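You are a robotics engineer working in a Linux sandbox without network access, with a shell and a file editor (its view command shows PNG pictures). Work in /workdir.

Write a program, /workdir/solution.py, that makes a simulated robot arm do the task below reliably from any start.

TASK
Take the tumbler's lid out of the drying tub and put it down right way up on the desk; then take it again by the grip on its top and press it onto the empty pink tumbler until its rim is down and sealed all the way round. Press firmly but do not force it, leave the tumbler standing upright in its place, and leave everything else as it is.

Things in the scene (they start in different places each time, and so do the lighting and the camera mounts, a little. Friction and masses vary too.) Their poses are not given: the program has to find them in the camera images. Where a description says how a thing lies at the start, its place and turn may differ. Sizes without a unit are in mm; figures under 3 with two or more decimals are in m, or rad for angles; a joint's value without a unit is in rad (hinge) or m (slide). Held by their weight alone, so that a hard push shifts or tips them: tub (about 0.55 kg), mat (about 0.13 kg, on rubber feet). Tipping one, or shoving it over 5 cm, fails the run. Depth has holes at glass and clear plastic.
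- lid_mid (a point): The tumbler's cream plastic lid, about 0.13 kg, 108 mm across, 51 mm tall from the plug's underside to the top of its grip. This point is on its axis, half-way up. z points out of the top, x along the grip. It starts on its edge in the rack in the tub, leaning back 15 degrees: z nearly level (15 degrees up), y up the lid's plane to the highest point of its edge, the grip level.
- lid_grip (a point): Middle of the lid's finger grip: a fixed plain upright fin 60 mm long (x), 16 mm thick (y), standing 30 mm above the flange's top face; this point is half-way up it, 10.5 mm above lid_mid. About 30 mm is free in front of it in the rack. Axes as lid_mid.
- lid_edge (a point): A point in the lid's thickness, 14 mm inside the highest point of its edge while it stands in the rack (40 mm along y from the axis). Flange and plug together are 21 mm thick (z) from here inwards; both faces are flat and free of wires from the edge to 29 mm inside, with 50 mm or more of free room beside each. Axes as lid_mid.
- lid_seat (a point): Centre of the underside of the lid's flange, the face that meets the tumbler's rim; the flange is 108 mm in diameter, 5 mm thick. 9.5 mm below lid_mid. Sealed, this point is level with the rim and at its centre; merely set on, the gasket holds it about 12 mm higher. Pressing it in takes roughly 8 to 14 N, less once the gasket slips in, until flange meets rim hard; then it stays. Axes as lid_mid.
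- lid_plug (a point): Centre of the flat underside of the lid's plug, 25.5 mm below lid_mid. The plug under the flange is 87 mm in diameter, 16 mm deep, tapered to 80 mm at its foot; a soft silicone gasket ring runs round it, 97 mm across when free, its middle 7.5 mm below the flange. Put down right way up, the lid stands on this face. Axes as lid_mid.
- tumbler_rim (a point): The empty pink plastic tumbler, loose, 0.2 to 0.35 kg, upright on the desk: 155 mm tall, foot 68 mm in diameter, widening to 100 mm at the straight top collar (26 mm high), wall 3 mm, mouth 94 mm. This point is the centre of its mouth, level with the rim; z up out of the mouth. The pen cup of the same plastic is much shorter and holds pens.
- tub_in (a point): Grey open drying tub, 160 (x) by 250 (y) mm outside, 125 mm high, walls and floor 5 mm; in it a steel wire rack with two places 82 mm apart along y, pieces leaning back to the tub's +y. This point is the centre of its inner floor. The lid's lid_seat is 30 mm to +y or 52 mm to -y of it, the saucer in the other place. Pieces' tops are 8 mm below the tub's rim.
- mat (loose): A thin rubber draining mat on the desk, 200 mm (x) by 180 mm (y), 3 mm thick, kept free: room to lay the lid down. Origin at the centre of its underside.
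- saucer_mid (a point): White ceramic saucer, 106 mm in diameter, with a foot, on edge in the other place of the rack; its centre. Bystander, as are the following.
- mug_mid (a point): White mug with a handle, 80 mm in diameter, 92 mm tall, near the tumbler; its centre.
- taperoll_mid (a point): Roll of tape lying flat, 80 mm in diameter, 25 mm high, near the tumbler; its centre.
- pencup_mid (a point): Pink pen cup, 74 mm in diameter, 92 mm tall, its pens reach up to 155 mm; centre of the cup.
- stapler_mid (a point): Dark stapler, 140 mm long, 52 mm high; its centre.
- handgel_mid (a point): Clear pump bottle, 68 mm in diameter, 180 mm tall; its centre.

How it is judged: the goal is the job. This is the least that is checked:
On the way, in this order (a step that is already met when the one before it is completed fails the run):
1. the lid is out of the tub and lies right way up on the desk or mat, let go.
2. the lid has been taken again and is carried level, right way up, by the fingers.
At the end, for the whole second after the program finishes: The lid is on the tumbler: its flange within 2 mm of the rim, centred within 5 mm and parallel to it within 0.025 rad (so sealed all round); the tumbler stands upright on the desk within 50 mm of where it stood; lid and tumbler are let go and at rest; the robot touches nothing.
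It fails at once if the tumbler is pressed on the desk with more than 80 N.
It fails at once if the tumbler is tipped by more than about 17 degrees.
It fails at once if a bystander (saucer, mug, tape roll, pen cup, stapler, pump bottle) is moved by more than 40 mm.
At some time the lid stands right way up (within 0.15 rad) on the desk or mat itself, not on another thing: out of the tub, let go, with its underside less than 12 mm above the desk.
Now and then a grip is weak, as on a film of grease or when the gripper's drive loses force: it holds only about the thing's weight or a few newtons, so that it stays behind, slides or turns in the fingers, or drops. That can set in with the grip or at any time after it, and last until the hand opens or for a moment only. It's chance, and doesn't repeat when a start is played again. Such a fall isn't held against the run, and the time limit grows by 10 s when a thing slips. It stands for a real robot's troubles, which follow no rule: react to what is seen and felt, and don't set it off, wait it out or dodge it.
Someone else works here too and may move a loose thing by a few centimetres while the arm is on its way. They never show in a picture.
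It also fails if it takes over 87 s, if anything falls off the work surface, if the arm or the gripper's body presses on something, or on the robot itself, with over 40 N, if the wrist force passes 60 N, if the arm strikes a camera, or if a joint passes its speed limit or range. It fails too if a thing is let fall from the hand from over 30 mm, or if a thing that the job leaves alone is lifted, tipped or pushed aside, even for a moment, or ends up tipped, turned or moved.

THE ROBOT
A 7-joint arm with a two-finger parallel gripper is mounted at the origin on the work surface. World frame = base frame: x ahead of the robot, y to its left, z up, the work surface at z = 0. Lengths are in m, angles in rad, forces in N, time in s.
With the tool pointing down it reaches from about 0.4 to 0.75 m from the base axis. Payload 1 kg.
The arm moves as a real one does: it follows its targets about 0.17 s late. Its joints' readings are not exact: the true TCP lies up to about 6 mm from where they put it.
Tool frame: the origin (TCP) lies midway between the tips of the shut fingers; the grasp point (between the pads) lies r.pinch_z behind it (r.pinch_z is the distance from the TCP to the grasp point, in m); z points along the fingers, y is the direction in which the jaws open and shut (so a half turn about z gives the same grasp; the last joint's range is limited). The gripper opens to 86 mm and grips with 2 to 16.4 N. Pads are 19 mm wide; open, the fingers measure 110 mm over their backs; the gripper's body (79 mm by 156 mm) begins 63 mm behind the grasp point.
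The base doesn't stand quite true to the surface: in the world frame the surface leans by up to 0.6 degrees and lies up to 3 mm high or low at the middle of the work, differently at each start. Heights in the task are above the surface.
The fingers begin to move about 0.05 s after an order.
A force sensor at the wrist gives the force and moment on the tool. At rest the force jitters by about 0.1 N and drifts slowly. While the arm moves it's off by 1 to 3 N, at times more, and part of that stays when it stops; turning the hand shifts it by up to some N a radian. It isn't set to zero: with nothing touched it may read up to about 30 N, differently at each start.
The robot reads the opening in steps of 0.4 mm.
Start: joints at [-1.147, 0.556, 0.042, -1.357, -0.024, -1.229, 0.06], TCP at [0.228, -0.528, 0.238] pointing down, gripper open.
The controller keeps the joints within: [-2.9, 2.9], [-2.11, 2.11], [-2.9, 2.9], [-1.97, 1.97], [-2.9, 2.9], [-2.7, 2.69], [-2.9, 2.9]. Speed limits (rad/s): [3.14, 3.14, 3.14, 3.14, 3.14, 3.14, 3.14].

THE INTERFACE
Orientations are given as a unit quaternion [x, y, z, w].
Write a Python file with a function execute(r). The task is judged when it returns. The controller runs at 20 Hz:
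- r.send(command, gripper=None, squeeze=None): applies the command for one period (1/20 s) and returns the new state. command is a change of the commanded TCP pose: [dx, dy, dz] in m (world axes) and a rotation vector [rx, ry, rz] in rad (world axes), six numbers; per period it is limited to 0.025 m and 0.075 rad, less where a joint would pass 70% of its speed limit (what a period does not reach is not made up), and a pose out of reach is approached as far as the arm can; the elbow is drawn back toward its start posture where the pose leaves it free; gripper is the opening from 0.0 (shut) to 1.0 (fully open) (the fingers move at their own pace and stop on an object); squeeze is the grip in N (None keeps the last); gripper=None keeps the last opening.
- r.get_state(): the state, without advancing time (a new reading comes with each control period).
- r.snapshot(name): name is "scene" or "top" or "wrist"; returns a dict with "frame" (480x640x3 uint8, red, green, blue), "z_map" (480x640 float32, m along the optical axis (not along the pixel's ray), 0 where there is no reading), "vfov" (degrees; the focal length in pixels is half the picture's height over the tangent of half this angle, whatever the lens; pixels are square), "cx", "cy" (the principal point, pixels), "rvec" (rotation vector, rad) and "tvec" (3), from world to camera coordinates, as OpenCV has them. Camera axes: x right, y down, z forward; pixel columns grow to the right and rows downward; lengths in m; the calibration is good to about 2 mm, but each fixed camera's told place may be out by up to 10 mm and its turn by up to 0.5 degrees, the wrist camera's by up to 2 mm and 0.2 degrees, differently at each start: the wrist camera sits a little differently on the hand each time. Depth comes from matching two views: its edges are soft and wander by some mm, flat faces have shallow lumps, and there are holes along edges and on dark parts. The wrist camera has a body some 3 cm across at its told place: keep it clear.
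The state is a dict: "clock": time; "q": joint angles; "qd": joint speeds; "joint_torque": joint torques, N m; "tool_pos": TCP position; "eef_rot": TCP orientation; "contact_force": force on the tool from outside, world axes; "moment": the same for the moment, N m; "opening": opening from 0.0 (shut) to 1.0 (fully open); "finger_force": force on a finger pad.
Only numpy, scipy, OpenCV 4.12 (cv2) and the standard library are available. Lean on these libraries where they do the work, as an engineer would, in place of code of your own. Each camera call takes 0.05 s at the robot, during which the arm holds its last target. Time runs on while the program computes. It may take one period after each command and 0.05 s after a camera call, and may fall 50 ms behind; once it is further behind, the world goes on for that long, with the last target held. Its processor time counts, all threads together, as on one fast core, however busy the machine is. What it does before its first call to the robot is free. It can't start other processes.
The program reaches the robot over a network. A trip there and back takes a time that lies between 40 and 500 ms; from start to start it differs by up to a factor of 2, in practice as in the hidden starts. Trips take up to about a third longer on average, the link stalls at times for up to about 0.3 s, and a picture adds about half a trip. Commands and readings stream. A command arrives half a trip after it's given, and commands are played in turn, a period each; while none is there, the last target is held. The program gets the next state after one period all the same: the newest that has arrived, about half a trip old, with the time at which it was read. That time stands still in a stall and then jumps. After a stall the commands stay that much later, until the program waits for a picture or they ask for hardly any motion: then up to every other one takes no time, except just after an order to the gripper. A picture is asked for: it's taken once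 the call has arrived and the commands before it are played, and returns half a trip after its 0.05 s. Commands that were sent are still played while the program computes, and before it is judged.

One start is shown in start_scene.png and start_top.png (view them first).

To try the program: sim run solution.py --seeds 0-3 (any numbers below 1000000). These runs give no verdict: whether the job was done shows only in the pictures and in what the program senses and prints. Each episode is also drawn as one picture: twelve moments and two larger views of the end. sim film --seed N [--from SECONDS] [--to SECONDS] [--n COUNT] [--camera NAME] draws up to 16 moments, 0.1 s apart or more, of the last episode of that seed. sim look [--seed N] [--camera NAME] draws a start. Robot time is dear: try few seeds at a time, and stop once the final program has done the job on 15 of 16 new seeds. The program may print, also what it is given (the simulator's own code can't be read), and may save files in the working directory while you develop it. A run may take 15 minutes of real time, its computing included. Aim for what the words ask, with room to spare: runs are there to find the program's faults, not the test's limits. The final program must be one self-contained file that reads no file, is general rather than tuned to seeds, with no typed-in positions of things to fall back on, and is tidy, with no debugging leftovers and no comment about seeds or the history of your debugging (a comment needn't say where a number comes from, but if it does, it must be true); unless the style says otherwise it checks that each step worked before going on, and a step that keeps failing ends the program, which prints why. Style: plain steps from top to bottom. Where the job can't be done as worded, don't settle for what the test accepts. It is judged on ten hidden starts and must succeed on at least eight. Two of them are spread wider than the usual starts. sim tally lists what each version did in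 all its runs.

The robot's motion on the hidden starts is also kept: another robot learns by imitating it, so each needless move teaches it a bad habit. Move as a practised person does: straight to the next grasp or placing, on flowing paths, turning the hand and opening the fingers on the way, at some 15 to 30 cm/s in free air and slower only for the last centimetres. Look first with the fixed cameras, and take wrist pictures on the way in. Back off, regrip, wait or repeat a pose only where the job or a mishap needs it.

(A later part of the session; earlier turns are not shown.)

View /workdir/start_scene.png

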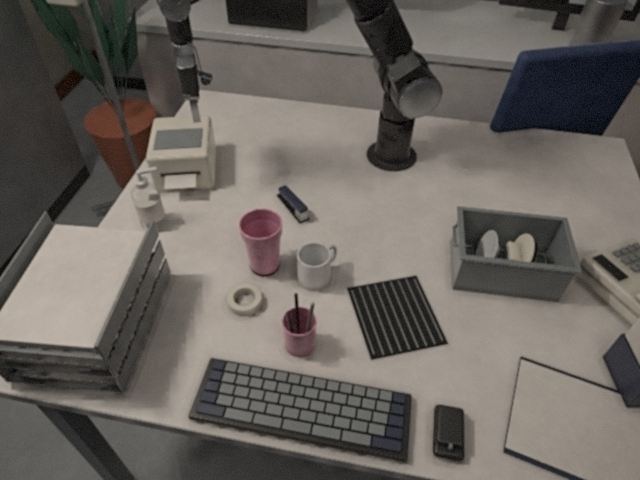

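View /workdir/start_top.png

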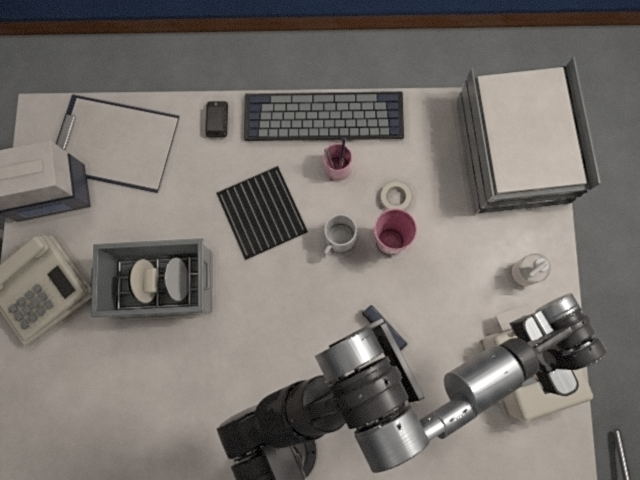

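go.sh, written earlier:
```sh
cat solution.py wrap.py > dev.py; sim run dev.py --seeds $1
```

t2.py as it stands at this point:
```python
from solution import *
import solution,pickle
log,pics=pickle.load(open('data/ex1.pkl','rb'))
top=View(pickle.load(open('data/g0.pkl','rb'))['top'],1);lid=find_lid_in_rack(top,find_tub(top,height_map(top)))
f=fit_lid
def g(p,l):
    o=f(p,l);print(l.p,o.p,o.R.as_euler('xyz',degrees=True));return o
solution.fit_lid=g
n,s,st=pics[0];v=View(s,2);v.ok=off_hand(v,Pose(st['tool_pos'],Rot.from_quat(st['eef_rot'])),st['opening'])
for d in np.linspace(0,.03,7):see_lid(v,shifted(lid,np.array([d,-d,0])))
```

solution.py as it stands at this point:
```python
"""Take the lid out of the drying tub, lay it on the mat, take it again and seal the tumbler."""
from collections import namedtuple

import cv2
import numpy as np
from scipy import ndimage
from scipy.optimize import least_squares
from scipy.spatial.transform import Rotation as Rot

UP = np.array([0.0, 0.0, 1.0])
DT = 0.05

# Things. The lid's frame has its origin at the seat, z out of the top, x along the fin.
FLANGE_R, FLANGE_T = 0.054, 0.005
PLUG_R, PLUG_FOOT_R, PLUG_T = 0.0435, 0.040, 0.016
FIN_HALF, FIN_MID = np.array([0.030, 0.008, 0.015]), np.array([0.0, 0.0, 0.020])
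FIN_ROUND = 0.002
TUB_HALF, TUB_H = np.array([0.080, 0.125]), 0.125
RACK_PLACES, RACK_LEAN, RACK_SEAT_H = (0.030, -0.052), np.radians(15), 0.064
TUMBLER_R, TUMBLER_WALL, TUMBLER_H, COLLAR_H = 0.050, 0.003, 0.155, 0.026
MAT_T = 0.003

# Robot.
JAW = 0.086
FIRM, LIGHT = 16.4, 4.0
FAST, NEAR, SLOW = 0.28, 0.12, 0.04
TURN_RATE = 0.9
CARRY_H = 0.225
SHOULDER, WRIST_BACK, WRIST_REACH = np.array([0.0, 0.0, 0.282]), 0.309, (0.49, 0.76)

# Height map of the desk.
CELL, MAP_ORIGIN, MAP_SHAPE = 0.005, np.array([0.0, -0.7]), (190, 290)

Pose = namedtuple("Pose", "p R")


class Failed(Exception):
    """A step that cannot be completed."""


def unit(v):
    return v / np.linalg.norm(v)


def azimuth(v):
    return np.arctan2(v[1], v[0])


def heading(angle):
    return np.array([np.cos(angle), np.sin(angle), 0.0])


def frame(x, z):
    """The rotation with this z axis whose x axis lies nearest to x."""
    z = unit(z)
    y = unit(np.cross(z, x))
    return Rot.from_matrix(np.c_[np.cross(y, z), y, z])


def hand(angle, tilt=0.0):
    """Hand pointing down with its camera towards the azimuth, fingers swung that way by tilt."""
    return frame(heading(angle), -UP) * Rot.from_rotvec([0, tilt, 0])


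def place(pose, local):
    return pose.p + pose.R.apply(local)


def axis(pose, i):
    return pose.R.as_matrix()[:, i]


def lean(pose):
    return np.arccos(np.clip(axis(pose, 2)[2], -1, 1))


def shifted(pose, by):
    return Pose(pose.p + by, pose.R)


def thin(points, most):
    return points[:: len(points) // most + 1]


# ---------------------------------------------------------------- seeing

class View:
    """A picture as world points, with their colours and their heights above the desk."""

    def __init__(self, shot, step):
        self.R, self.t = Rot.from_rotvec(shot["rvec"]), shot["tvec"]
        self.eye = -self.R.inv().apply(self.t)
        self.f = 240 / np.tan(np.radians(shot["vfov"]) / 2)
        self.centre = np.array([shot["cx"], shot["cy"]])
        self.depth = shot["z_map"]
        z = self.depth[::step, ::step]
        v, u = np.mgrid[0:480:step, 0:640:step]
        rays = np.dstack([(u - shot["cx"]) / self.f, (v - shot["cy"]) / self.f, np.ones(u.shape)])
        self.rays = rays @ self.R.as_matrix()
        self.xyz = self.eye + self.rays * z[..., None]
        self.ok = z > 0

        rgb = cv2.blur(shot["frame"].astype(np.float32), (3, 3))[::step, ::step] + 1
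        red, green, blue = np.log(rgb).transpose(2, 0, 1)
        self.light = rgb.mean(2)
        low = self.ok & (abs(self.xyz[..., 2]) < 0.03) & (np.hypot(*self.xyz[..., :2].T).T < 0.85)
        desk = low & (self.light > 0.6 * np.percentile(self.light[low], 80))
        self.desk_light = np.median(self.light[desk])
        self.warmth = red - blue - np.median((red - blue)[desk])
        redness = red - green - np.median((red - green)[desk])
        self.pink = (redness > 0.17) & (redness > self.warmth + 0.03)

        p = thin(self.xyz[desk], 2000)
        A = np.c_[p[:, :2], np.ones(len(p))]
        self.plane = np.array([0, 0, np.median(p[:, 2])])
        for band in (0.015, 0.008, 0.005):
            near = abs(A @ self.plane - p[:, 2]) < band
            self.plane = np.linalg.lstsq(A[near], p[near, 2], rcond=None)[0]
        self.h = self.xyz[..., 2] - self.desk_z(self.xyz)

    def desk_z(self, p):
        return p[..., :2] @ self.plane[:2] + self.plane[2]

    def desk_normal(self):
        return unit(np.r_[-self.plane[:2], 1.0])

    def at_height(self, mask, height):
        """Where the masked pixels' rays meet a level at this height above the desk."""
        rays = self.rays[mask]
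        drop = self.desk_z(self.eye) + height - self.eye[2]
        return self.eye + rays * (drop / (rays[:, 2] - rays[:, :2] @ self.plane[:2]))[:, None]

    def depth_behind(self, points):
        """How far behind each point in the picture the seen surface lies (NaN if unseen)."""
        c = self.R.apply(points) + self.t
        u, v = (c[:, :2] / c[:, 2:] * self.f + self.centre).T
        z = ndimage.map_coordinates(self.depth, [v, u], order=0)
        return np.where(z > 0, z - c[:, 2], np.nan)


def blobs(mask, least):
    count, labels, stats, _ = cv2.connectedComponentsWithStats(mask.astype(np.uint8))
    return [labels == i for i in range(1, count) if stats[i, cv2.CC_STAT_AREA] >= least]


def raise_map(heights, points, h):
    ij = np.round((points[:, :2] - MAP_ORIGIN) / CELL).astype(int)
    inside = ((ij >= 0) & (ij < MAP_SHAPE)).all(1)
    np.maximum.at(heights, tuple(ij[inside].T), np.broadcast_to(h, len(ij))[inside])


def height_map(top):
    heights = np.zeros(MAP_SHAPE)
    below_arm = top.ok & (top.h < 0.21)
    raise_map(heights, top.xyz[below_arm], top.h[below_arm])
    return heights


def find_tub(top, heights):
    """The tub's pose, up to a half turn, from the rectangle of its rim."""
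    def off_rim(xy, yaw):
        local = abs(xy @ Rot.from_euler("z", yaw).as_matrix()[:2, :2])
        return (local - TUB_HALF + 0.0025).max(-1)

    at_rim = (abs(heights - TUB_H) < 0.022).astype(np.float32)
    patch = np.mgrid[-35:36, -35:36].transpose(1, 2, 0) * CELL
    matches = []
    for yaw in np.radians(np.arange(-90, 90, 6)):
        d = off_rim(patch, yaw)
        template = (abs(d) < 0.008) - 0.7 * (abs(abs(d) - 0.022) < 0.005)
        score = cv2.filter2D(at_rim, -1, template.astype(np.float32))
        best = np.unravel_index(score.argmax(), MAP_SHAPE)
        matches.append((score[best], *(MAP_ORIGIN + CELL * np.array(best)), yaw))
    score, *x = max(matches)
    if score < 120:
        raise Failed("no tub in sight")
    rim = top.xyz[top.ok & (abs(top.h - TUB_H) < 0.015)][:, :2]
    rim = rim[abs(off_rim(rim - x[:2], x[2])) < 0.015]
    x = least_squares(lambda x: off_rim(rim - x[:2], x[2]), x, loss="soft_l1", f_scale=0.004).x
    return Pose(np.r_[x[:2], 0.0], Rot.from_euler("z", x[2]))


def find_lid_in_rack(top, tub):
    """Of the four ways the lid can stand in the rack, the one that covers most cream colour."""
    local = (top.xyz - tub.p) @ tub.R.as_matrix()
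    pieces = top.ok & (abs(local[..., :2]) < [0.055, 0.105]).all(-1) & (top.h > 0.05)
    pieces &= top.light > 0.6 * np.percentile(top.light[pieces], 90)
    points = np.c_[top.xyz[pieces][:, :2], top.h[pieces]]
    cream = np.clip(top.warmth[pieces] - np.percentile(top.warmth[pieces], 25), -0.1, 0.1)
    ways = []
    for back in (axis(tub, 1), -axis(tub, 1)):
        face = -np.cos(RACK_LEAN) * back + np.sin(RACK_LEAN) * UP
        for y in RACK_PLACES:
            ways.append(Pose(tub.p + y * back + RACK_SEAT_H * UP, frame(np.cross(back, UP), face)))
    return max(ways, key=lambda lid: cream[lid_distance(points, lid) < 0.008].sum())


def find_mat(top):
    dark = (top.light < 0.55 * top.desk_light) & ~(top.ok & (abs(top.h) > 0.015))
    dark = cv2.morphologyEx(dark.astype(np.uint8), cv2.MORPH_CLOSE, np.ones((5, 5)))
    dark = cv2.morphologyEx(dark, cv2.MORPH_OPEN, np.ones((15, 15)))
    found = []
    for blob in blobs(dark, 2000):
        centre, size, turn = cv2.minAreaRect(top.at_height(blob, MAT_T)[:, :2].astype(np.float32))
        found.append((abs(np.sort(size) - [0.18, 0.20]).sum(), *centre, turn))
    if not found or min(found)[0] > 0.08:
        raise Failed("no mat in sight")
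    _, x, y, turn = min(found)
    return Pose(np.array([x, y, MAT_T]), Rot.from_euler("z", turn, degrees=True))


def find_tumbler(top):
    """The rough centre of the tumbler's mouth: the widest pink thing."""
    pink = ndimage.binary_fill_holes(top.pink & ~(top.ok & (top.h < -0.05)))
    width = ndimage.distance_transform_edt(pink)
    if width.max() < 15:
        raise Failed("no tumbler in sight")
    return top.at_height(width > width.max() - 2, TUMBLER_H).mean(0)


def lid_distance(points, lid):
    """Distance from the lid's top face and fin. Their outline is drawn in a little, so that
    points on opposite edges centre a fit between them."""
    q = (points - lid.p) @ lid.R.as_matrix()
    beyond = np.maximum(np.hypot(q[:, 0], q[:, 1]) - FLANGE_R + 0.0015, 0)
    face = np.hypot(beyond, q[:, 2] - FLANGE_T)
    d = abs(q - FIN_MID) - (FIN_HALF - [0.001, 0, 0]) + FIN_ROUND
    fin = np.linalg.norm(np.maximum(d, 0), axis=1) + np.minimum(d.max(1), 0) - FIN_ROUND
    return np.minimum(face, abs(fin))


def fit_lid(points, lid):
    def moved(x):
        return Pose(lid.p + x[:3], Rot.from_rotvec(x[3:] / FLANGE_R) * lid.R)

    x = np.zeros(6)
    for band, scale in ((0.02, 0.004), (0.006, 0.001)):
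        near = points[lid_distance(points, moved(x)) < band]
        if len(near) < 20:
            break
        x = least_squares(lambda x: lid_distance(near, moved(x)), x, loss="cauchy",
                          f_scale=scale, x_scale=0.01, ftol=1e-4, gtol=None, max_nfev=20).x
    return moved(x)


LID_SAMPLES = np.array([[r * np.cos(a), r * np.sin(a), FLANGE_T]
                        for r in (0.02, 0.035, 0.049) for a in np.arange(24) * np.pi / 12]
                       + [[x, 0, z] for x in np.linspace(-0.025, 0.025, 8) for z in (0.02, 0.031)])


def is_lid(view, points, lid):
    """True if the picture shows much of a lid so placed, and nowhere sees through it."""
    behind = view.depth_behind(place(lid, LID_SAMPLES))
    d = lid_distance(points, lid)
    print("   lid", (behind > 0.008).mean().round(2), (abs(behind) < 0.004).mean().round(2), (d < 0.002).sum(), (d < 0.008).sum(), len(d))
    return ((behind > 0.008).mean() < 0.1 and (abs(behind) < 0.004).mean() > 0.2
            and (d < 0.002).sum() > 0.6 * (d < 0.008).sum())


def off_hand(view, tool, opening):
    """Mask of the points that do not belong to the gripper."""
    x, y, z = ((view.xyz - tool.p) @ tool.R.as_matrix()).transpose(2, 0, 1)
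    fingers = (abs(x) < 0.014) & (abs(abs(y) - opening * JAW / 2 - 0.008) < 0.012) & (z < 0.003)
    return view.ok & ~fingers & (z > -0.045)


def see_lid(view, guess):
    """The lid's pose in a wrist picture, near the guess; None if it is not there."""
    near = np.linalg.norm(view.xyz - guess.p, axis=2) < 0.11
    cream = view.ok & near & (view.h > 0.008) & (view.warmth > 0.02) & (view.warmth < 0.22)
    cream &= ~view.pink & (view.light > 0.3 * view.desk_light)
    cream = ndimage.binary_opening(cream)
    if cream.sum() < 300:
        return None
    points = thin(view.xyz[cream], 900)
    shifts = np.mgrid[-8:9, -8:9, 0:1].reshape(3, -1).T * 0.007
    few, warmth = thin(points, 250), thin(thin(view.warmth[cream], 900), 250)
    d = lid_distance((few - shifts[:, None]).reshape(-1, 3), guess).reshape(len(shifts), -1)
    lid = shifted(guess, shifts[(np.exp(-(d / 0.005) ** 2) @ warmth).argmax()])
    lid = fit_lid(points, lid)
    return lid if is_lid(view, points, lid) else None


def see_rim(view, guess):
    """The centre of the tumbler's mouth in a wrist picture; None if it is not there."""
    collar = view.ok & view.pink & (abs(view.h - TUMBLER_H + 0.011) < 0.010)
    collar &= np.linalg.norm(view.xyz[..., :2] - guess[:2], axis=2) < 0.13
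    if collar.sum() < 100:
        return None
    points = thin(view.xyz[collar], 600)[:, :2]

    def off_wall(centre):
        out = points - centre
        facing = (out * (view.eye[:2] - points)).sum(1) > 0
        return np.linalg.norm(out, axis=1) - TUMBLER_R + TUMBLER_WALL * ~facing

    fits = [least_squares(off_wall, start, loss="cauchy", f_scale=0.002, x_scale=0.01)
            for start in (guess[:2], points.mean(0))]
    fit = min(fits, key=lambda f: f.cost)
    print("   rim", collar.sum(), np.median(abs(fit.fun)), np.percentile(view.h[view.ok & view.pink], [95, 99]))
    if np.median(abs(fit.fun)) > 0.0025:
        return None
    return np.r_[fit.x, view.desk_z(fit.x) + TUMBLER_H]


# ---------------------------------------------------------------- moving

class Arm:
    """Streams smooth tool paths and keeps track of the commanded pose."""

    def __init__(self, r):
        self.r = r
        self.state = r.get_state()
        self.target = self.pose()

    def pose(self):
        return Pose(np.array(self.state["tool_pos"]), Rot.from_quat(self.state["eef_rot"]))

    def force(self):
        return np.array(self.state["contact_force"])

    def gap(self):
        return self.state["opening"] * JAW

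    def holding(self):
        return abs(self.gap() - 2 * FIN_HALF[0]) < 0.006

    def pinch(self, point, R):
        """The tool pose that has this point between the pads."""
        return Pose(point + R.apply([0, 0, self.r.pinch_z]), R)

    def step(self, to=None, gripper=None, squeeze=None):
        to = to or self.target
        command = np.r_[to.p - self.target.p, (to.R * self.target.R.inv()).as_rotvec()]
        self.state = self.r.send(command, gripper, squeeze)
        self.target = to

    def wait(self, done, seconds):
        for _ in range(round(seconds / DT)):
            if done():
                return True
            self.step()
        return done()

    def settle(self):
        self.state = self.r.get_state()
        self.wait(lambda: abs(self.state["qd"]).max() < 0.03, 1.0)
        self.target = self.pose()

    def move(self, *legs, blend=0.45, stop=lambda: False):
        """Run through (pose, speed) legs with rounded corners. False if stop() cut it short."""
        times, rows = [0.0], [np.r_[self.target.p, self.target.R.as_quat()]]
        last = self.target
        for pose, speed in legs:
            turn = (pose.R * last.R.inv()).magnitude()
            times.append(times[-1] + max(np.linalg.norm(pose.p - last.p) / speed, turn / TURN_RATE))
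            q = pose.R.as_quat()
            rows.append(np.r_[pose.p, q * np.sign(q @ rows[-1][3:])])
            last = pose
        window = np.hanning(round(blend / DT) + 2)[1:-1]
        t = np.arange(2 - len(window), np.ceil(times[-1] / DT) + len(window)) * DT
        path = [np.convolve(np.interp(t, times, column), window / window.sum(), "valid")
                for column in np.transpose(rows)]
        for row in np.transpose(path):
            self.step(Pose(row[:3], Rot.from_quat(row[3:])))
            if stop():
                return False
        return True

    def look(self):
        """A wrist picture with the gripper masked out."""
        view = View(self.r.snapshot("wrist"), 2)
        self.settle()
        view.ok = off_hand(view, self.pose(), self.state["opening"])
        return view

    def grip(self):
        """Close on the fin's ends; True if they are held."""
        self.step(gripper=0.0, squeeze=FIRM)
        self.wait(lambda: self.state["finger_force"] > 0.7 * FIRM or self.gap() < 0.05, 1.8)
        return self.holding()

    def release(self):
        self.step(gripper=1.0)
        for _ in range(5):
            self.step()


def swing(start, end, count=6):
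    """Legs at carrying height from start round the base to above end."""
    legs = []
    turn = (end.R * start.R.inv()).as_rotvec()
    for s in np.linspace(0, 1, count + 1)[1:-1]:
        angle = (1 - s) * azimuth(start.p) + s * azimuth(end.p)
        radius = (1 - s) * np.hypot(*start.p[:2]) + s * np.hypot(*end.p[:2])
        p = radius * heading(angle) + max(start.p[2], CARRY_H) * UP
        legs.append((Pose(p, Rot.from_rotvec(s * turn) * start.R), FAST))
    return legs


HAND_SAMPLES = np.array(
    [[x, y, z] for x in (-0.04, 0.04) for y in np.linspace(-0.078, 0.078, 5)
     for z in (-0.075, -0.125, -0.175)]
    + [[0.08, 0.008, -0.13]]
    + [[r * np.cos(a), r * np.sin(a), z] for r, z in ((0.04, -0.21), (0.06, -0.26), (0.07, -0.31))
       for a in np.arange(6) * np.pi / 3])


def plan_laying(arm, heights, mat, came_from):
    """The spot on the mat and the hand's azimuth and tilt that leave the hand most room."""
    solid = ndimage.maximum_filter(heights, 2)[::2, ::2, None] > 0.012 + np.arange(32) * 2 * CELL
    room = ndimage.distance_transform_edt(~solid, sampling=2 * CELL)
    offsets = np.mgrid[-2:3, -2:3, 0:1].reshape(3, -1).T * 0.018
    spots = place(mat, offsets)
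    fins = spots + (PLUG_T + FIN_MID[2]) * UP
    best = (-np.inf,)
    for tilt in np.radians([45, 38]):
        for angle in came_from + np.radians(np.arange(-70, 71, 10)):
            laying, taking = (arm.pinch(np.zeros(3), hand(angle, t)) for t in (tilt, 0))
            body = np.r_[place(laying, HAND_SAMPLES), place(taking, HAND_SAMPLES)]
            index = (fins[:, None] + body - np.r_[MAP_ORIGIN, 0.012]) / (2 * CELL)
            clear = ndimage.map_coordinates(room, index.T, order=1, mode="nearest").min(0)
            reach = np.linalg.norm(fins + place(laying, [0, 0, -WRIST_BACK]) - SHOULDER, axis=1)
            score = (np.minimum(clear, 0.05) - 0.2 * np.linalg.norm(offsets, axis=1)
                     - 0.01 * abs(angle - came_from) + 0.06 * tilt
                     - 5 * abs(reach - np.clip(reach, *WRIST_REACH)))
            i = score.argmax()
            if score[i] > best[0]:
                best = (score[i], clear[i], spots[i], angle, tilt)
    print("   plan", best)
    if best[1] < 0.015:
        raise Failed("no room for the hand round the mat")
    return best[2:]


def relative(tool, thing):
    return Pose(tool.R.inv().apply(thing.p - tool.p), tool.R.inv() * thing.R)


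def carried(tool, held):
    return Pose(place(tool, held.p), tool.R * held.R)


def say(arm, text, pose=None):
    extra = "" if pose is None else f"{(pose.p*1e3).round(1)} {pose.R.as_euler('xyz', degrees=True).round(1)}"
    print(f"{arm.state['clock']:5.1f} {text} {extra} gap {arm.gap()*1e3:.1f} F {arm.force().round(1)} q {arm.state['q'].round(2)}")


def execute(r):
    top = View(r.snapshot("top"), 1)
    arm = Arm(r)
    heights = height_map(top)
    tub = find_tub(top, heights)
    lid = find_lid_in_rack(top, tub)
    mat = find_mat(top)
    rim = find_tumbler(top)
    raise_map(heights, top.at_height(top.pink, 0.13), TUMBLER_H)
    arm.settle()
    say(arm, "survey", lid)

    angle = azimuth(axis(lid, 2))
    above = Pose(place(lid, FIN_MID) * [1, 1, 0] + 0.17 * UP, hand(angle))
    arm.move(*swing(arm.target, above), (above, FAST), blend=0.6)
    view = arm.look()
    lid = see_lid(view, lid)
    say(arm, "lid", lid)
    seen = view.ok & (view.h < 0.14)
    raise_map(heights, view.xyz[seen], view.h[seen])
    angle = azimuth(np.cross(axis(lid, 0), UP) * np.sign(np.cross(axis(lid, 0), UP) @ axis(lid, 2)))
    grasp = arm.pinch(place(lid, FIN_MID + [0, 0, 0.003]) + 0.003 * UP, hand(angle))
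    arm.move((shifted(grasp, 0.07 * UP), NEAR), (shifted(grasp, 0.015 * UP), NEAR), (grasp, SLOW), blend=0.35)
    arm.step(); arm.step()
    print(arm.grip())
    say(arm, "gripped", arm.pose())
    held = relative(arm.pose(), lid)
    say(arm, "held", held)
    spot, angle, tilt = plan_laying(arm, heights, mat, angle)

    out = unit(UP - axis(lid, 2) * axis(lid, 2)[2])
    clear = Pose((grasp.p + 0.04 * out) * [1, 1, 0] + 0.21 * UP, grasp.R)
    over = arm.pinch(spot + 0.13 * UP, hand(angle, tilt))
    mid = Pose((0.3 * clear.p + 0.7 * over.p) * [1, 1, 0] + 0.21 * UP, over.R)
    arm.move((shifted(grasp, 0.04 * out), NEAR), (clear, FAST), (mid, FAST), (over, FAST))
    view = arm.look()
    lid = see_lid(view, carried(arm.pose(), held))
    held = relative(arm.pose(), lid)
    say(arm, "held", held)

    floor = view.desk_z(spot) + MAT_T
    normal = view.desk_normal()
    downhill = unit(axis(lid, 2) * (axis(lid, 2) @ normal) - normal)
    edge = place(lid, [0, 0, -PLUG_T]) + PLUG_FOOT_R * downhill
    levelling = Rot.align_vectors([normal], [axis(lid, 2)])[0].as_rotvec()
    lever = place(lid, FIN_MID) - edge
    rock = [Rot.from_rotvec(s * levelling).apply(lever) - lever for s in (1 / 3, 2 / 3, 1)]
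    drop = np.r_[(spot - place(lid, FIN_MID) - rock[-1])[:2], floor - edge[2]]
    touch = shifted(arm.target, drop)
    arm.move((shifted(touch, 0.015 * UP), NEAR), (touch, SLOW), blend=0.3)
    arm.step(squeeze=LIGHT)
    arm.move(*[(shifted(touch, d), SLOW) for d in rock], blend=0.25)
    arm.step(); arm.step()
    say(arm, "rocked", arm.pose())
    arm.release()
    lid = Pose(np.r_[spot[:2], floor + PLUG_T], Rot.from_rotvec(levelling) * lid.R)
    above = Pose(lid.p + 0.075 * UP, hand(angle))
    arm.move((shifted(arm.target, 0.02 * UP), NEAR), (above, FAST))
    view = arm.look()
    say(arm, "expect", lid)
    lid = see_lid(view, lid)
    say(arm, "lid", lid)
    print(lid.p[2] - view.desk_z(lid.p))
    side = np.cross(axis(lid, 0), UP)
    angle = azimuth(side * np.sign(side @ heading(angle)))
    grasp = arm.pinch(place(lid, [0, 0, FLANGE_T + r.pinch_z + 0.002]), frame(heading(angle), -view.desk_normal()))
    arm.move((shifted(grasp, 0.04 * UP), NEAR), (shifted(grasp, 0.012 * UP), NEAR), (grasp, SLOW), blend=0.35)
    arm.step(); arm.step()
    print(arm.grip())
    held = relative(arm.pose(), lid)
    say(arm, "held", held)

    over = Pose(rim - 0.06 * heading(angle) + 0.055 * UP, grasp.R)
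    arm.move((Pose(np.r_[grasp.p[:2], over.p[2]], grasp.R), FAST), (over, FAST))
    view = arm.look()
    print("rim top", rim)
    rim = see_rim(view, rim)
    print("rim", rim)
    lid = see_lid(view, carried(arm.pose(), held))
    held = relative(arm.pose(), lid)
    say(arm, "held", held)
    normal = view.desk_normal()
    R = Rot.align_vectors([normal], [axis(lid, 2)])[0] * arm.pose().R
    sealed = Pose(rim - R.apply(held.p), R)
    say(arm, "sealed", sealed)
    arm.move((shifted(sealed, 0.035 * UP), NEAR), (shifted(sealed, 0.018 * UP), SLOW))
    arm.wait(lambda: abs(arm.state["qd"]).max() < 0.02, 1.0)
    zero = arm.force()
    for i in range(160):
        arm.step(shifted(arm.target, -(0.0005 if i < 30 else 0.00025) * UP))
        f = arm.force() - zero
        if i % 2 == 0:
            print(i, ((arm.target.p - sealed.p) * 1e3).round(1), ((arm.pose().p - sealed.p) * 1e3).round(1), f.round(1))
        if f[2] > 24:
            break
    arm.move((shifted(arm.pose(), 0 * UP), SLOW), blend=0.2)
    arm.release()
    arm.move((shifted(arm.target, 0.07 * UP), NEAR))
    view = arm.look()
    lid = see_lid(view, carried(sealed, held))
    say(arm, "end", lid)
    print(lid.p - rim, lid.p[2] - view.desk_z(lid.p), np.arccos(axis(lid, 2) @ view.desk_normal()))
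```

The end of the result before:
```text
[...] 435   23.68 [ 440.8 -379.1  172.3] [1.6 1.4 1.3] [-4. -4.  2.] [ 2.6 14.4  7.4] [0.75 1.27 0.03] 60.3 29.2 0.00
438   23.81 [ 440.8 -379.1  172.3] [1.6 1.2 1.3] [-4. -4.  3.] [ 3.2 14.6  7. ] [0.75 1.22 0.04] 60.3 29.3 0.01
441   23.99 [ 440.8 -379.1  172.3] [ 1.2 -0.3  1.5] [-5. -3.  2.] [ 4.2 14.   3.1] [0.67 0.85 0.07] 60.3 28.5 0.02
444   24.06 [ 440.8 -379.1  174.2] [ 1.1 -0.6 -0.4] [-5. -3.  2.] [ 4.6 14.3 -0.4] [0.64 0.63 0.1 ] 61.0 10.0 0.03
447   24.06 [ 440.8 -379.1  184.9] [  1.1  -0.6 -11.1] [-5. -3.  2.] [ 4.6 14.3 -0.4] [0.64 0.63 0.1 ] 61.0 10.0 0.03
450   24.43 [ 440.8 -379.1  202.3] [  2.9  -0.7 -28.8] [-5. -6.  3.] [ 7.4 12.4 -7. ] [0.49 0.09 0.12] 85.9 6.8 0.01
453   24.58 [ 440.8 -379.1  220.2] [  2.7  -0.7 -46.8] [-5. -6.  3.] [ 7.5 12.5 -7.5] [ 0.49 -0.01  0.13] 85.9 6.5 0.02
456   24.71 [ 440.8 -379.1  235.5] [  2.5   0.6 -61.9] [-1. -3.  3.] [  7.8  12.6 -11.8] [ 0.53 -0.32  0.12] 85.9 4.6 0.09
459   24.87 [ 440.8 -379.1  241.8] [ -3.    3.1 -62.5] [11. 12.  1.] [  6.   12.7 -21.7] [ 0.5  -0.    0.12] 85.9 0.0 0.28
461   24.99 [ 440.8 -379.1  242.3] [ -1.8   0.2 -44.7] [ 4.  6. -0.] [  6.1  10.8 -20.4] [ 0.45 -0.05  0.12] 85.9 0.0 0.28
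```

```bash
cd /workdir; python3 - <<'E'
s=open('solution.py').read()
a=s.index('    def settle');b=s.index('    def move')
s=s[:a]+'''    def pause(self, periods):
        for _ in range(periods):
            self.step()

    def settle(self):
        self.wait(lambda: abs(self.state["qd"]).max() < 0.02, 1.2)

'''+s[b:]
a=s.index('    def look');b=s.index('    def grip')
s=s[:a]+'''    def look(self):
        """A wrist picture with the gripper masked out, taken once the hand has caught up."""
        self.pause(6)
        shot = self.r.snapshot("wrist")
        self.state = self.r.get_state()
        view = View(shot, 2)
        view.tool = self.pose()
        view.ok = off_hand(view, view.tool, self.state["opening"])
        miss = relative(self.target, view.tool)
        print("   miss", (miss.p*1e3).round(1), miss.R.magnitude().round(3), abs(self.state["qd"]).max().round(3), (relative(view.tool, Pose(view.eye, view.R)).p*1e3).round(1))
        if np.linalg.norm(miss.p) > 0.003 or miss.R.magnitude() > 0.012:
            self.settle()
            self.target = self.pose()
        return view

'''+s[b:]
s=s.replace('''    arm.settle()
    say(arm, "survey"''','''    say(arm, "survey"''')
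s=s.replace("carried(arm.pose(), held))\n    held = relative(arm.pose(), lid)","carried(view.tool, held))\n    held = relative(view.tool, lid)")
s=s.replace('''    touch = shifted(arm.target, drop)
    arm.move((shifted(touch, 0.015 * UP), NEAR), (touch, SLOW), blend=0.3)
    arm.step(squeeze=LIGHT)
''','''    touch = shifted(view.tool, drop)
    arm.move((shifted(touch, 0.015 * UP), NEAR), (touch, SLOW), blend=0.3)
    arm.step(squeeze=LIGHT)
''')
s=s.replace("[0] * arm.pose().R","[0] * view.tool.R")
s=s.replace('''    zero = arm.force()
''','''    zero = arm.force()
    print("hover miss", arm.pose().p - arm.target.p)
    arm.target = arm.pose()
    arm.step(shifted(sealed, 0.018 * UP))
''')
s=s.replace('''    arm.move((shifted(arm.pose(), 0 * UP), SLOW), blend=0.2)
''','''    arm.move((Pose(np.r_[arm.target.p[:2], arm.pose().p[2] + 0.002], R), SLOW), blend=0.2)
    arm.pause(4)
''')
open('solution.py','w').write(s)
E
bash go.sh 0-0
```

```text
seed 0: stopped at 0.00 s: the program stopped with an error, or used up its computing time (0.0 s)
  peaks (forces smoothed over 0.04 s; joint_speed as a share of its limit): {'wrist_N': 0.0, 'joint_speed': 0.0}
  printed:
    Traceback (most recent call last):
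      File "/workdir/dev.py", line 362
        return moved(x)
        ^^^^^^^^^^^^^^^
    SyntaxError: 'return' outside function
1 run
```

```bash
cd /workdir; python3 - <<'E'
s=open('solution.py').read()
a=s.index('    def moved',s.index('def settle'));b=s.index('    def move(self')
s=s[:a]+s[b:]
open('solution.py','w').write(s)
E
grep -n "def " solution.py | sed -n 28,70p; python3 -c "import solution" && bash go.sh 0-0
```

```text
260:def off_hand(view, tool, opening):
267:def see_lid(view, guess):
284:def see_rim(view, guess):
292:    def off_wall(centre):
311:    def __init__(self, r):
316:    def pose(self):
319:    def force(self):
322:    def gap(self):
325:    def holding(self):
328:    def pinch(self, point, R):
332:    def step(self, to=None, gripper=None, squeeze=None):
338:    def wait(self, done, seconds):
345:    def pause(self, periods):
349:    def settle(self):
352:    def move(self, *legs, blend=0.45, stop=lambda: False):
372:    def look(self):
387:    def grip(self):
393:    def release(self):
399:def swing(start, end, count=6):
419:def plan_laying(arm, heights, mat, came_from):
446:def relative(tool, thing):
450:def carried(tool, held):
454:def say(arm, text, pose=None):
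459:def execute(r):
seed 0: ran (6.57 s, 0.17 s of it while the program computed)
  peaks (forces smoothed over 0.04 s; joint_speed as a share of its limit): {'wrist_N': 0.73, 'joint_speed': 0.23}
  printed:
      0.3 survey [507.4 324.4  64. ] [ 75.    0.  -21.3] gap 85.9 F [  6.1  11.9 -20.4] q [-1.15  0.56  0.04 -1.37 -0.02 -1.23  0.06]
    Traceback (most recent call last):
      File "/workdir/dev.py", line 578, in execute
        _execute(P())
        ~~~~~~~~^^^^^
      File "/workdir/dev.py", line 473, in execute
        view = arm.look()
      File "/workdir/dev.py", line 381, in look
        print("   miss", (miss.p*1e3).round(1), miss.R.magnitude().round(3), abs(self.state["qd"]).max().round(3), (relative(view.tool, Pose(view.eye, view.R)).p*1e3).round(1))
                                                ^^^^^^^^^^^^^^^^^^^^^^^^
    AttributeError: 'float' object has no attribute 'round'
    
    TAG 3abd0
seed 0 drawn, picture: /workdir/pics/film_12_0.png
1 run
```

```bash
cd /workdir; sed -i 's/miss.R.magnitude().round(3)/round(miss.R.magnitude(),3)/' solution.py; bash go.sh 0-0
```

```text
seed 0: ran (29.53 s, 0.31 s of it while the program computed)
  peaks (forces smoothed over 0.04 s; joint_speed as a share of its limit): {'wrist_N': 30.37, 'joint_speed': 0.31}
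  printed:
      0.3 survey [507.4 324.4  64. ] [ 75.    0.  -21.3] gap 85.9 F [  6.1  11.9 -20.4] q [-1.15  0.56  0.04 -1.37 -0.02 -1.23  0.06]
       miss [ 3.8 -2.7 -3.6] 0.008 0.004 [  65.6    8.6 -146. ]
       lid 0.0 0.49 508 550 828
      5.2 lid [501.  324.4  71.8] [ 74.8  -0.3 -20.9] gap 85.9 F [  7.   11.5 -20.2] q [ 0.57  0.64  0.02 -1.4  -0.02 -1.1   2.54]
    True
      7.3 gripped [492.9 304.4  69.1] [-180.     0.  -110.7] gap 60.3 F [  7.4  11.7 -20.4] q [ 0.59  0.76  0.01 -1.53 -0.01 -0.85  2.54]
      7.3 held [-21.6  -0.5  -2.7] [-105.2    0.3  -89.9] gap 60.3 F [  7.4  11.7 -20.4] q [ 0.59  0.76  0.01 -1.53 -0.01 -0.85  2.54]
       plan (np.float64(0.08795465009167253), np.float64(0.044321418791814296), array([ 0.54055452, -0.09771335,  0.003     ]), np.float64(-1.585644718215875), np.float64(0.7853981633974483))
       miss [-1.6 -0.1 -1.3] 0.002 0.012 [  65.1    8.4 -146.9]
       lid 0.0 0.27 846 857 868
     10.7 held [-22.7  -0.   -4.5] [-104.4    0.3  -89.4] gap 60.3 F [  7.   11.6 -21.9] q [ 0.41  0.86 -0.29 -1.65 -0.68 -0.96  2.27]
     12.9 rocked [ 538.8 -113.5   43.7] [179.9 -45.2 -90.9] gap 60.3 F [  6.   11.4 -21. ] q [ 0.42  1.03 -0.34 -1.66 -0.69 -0.81  2.36]
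       miss [-1.8  0.5  0.1] 0.003 0.026 [  66.3    9.7 -145.2]
     15.3 expect [540.6 -97.7  22.4] [ 0.5 -0.4 -0.9] gap 85.9 F [  6.7  11.7 -20.5] q [-0.22  0.65  0.13 -1.65 -0.1  -0.85  1.54]
       lid 0.0 0.7 799 848 861
     15.3 lid [ 540.  -102.2   24.2] [ 0.1 -0.5 -1.4] gap 85.9 F [  6.7  11.7 -20.5] q [-0.22  0.65  0.13 -1.65 -0.1  -0.85  1.54]
    0.019334632485047683
    True
     17.1 held [ 1.1 -2.   6. ] [179.8   0.2 -89.9] gap 60.3 F [  7.4  12.  -20.4] q [-0.18  0.76  0.06 -1.68 -0.06 -0.7   1.5 ]
       miss [-1.8  0.2  0.4] 0.003 0.009 [  64.8    8.4 -145.9]
    rim top [ 0.44866881 -0.35897579  0.15992137]
       rim 1292 0.00044724439523123865 [0.15394711 0.1554315 ]
    rim [ 0.44293753 -0.36356523  0.15854807]
       lid 0.0 0.56 826 864 876
     19.6 held [0.3 0.3 5.6] [ 1.799e+02  1.000e-01 -9.010e+01] gap 60.3 F [  7.   12.5 -21.5] q [-0.54  0.51  0.   -1.51  0.01 -1.11  1.05]
     19.6 sealed [ 443.2 -363.2  164.1] [-179.7    0.2  -91.3] gap 60.3 F [  7.   12.5 -21.5] q [-0.54  0.51  0.   -1.51  0.01 -1.11  1.05]
    hover miss [-4.63494006e-05  5.34392623e-04  4.15856596e-04]
    0 [ 0.   0.  17.5] [-0.4  0.4 18.1] [-0.2  0.4  0.4]
    2 [ 0.   0.  16.5] [-0.3  0.8 17.7] [-0.1  0.4 -0. ]
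    4 [ 0.   0.  15.5] [-0.3  0.9 17.6] [ 0.1  0.2 -0.2]
    6 [ 0.   0.  14.5] [-0.5  0.5 17.2] [0.2 0.  0.1]
    8 [ 0.   0.  13.5] [-0.7  0.3 16.3] [ 0.1  0.3 -0.1]
    10 [ 0.   0.  12.5] [-0.5  0.2 15.3] [-0.   0.2  0.6]
    12 [ 0.   0.  11.5] [-0.6  0.3 14. ] [-0.1  0.2  0.3]
    14 [ 0.   0.  10.5] [-0.6  0.3 13.2] [0.  0.1 0.7]
    16 [0.  0.  9.5] [-0.6  0.2 13.1] [-0.1  0.5  1. ]
    18 [0.  0.  8.5] [-0.6  0.2 13.1] [-0.1  0.5  1. ]
    20 [0.  0.  7.5] [-0.1 -0.3 12.2] [-0.2  1.3  6.3]
    22 [0.  0.  6.5] [ 0.  -0.4 12. ] [-0.5  1.5  8. ]
    24 [0.  0.  5.5] [ 0.1 -0.6 11.9] [-0.9  1.5  9.4]
    26 [0.  0.  4.5] [ 0.4 -0.8 11.7] [-1.   2.  11.4]
    28 [0.  0.  3.5] [ 0.5 -1.2 11.6] [-0.8  2.2 12.8]
    30 [0.  0.  2.7] [ 0.6 -1.4 11.1] [-1.6  2.5 14. ]
    32 [0.  0.  2.2] [ 1.4 -1.8 10.7] [-1.3  2.1 15.8]
    34 [0.  0.  1.7] [ 1.6 -2.1 10.6] [-1.4  2.4 18.4]
    36 [0.  0.  1.2] [ 2.3 -2.9 10.3] [-1.2  2.2 18.8]
    38 [0.  0.  0.7] [ 2.3 -3.6  9. ] [-0.7  1.7 15.8]
    40 [0.  0.  0.2] [ 2.1 -3.4  8. ] [-0.9  0.7 14. ]
    42 [ 0.   0.  -0.3] [ 1.5 -2.5  5.9] [-0.   2.2 13.5]
    44 [ 0.   0.  -0.8] [ 1.3 -2.3  5.6] [-0.1  1.4 12.3]
    46 [ 0.   0.  -1.3] [ 0.3 -0.4  3.9] [-1.1  3.5 12.1]
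    48 [ 0.   0.  -1.8] [0.1 1.  2.8] [-0.5  3.2  9. ]
    50 [ 0.   0.  -2.3] [0.1 0.7 1.9] [-0.8  2.8 11. ]
    52 [ 0.   0.  -2.8] [0.1 0.7 1.9] [-0.8  3.5 12.5]
    54 [ 0.   0.  -3.3] [0.1 0.7 1.9] [-1.   3.4 12.8]
    56 [ 0.   0.  -3.8] [0.1 0.7 1.9] [-1.   3.4 12.8]
    58 [ 0.   0.  -4.3] [ 0.1 -0.1  0.1] [-1.3  1.4  9.7]
    60 [ 0.   0.  -4.8] [ 0.1 -0.5 -0.8] [-0.2  0.5 10.6]
    62 [ 0.   0.  -5.3] [ 0.  -0.5 -0.8] [-0.4  0.7 10. ]
    64 [ 0.   0.  -5.8] [ 0.1 -0.6 -0.8] [-0.5  1.4 12. ]
    66 [ 0.   0.  -6.3] [ 0.1 -0.6 -0.8] [-0.9  1.8 12.8]
    68 [ 0.   0.  -6.8] [ 0.  -0.6 -0.8] [-0.9  2.4 14.7]
    70 [ 0.   0.  -7.3] [ 0.1 -0.6 -0.8] [-1.5  2.7 16.3]
    72 [ 0.   0.  -7.8] [ 0.1 -0.6 -0.9] [-1.6  3.  17.9]
    74 [ 0.   0.  -8.3] [ 0.1 -0.6 -0.9] [-2.1  3.3 19.3]
    76 [ 0.   0.  -8.8] [ 0.1 -0.7 -0.9] [-2.2  3.7 21. ]
    78 [ 0.   0.  -9.3] [ 0.1 -0.7 -0.9] [-2.4  4.1 21.9]
    80 [ 0.   0.  -9.8] [ 0.1 -0.8 -0.9] [-2.8  4.3 23.4]
    82 [  0.    0.  -10.3] [ 0.2 -0.9 -0.9] [-3.   4.8 24.4]
       miss [-0.4  0.9  1.7] 0.002 0.009 [  65.7    8.6 -145.2]
       lid 0.0 0.68 756 789 815
     28.1 end [ 441.4 -363.6  158.5] [-0.  -0.5  1.2] gap 85.9 F [  6.5  12.1 -20.1] q [-0.67  0.56  0.04 -1.37 -0.01 -1.21  0.96]
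    [-1.57064491e-03 -1.30092842e-05 -4.60688837e-05] 0.1550940562997008 0.002195777302827801
    TAG 3abd0
seed 0 drawn, picture: /workdir/pics/film_13_0.png
1 run
```

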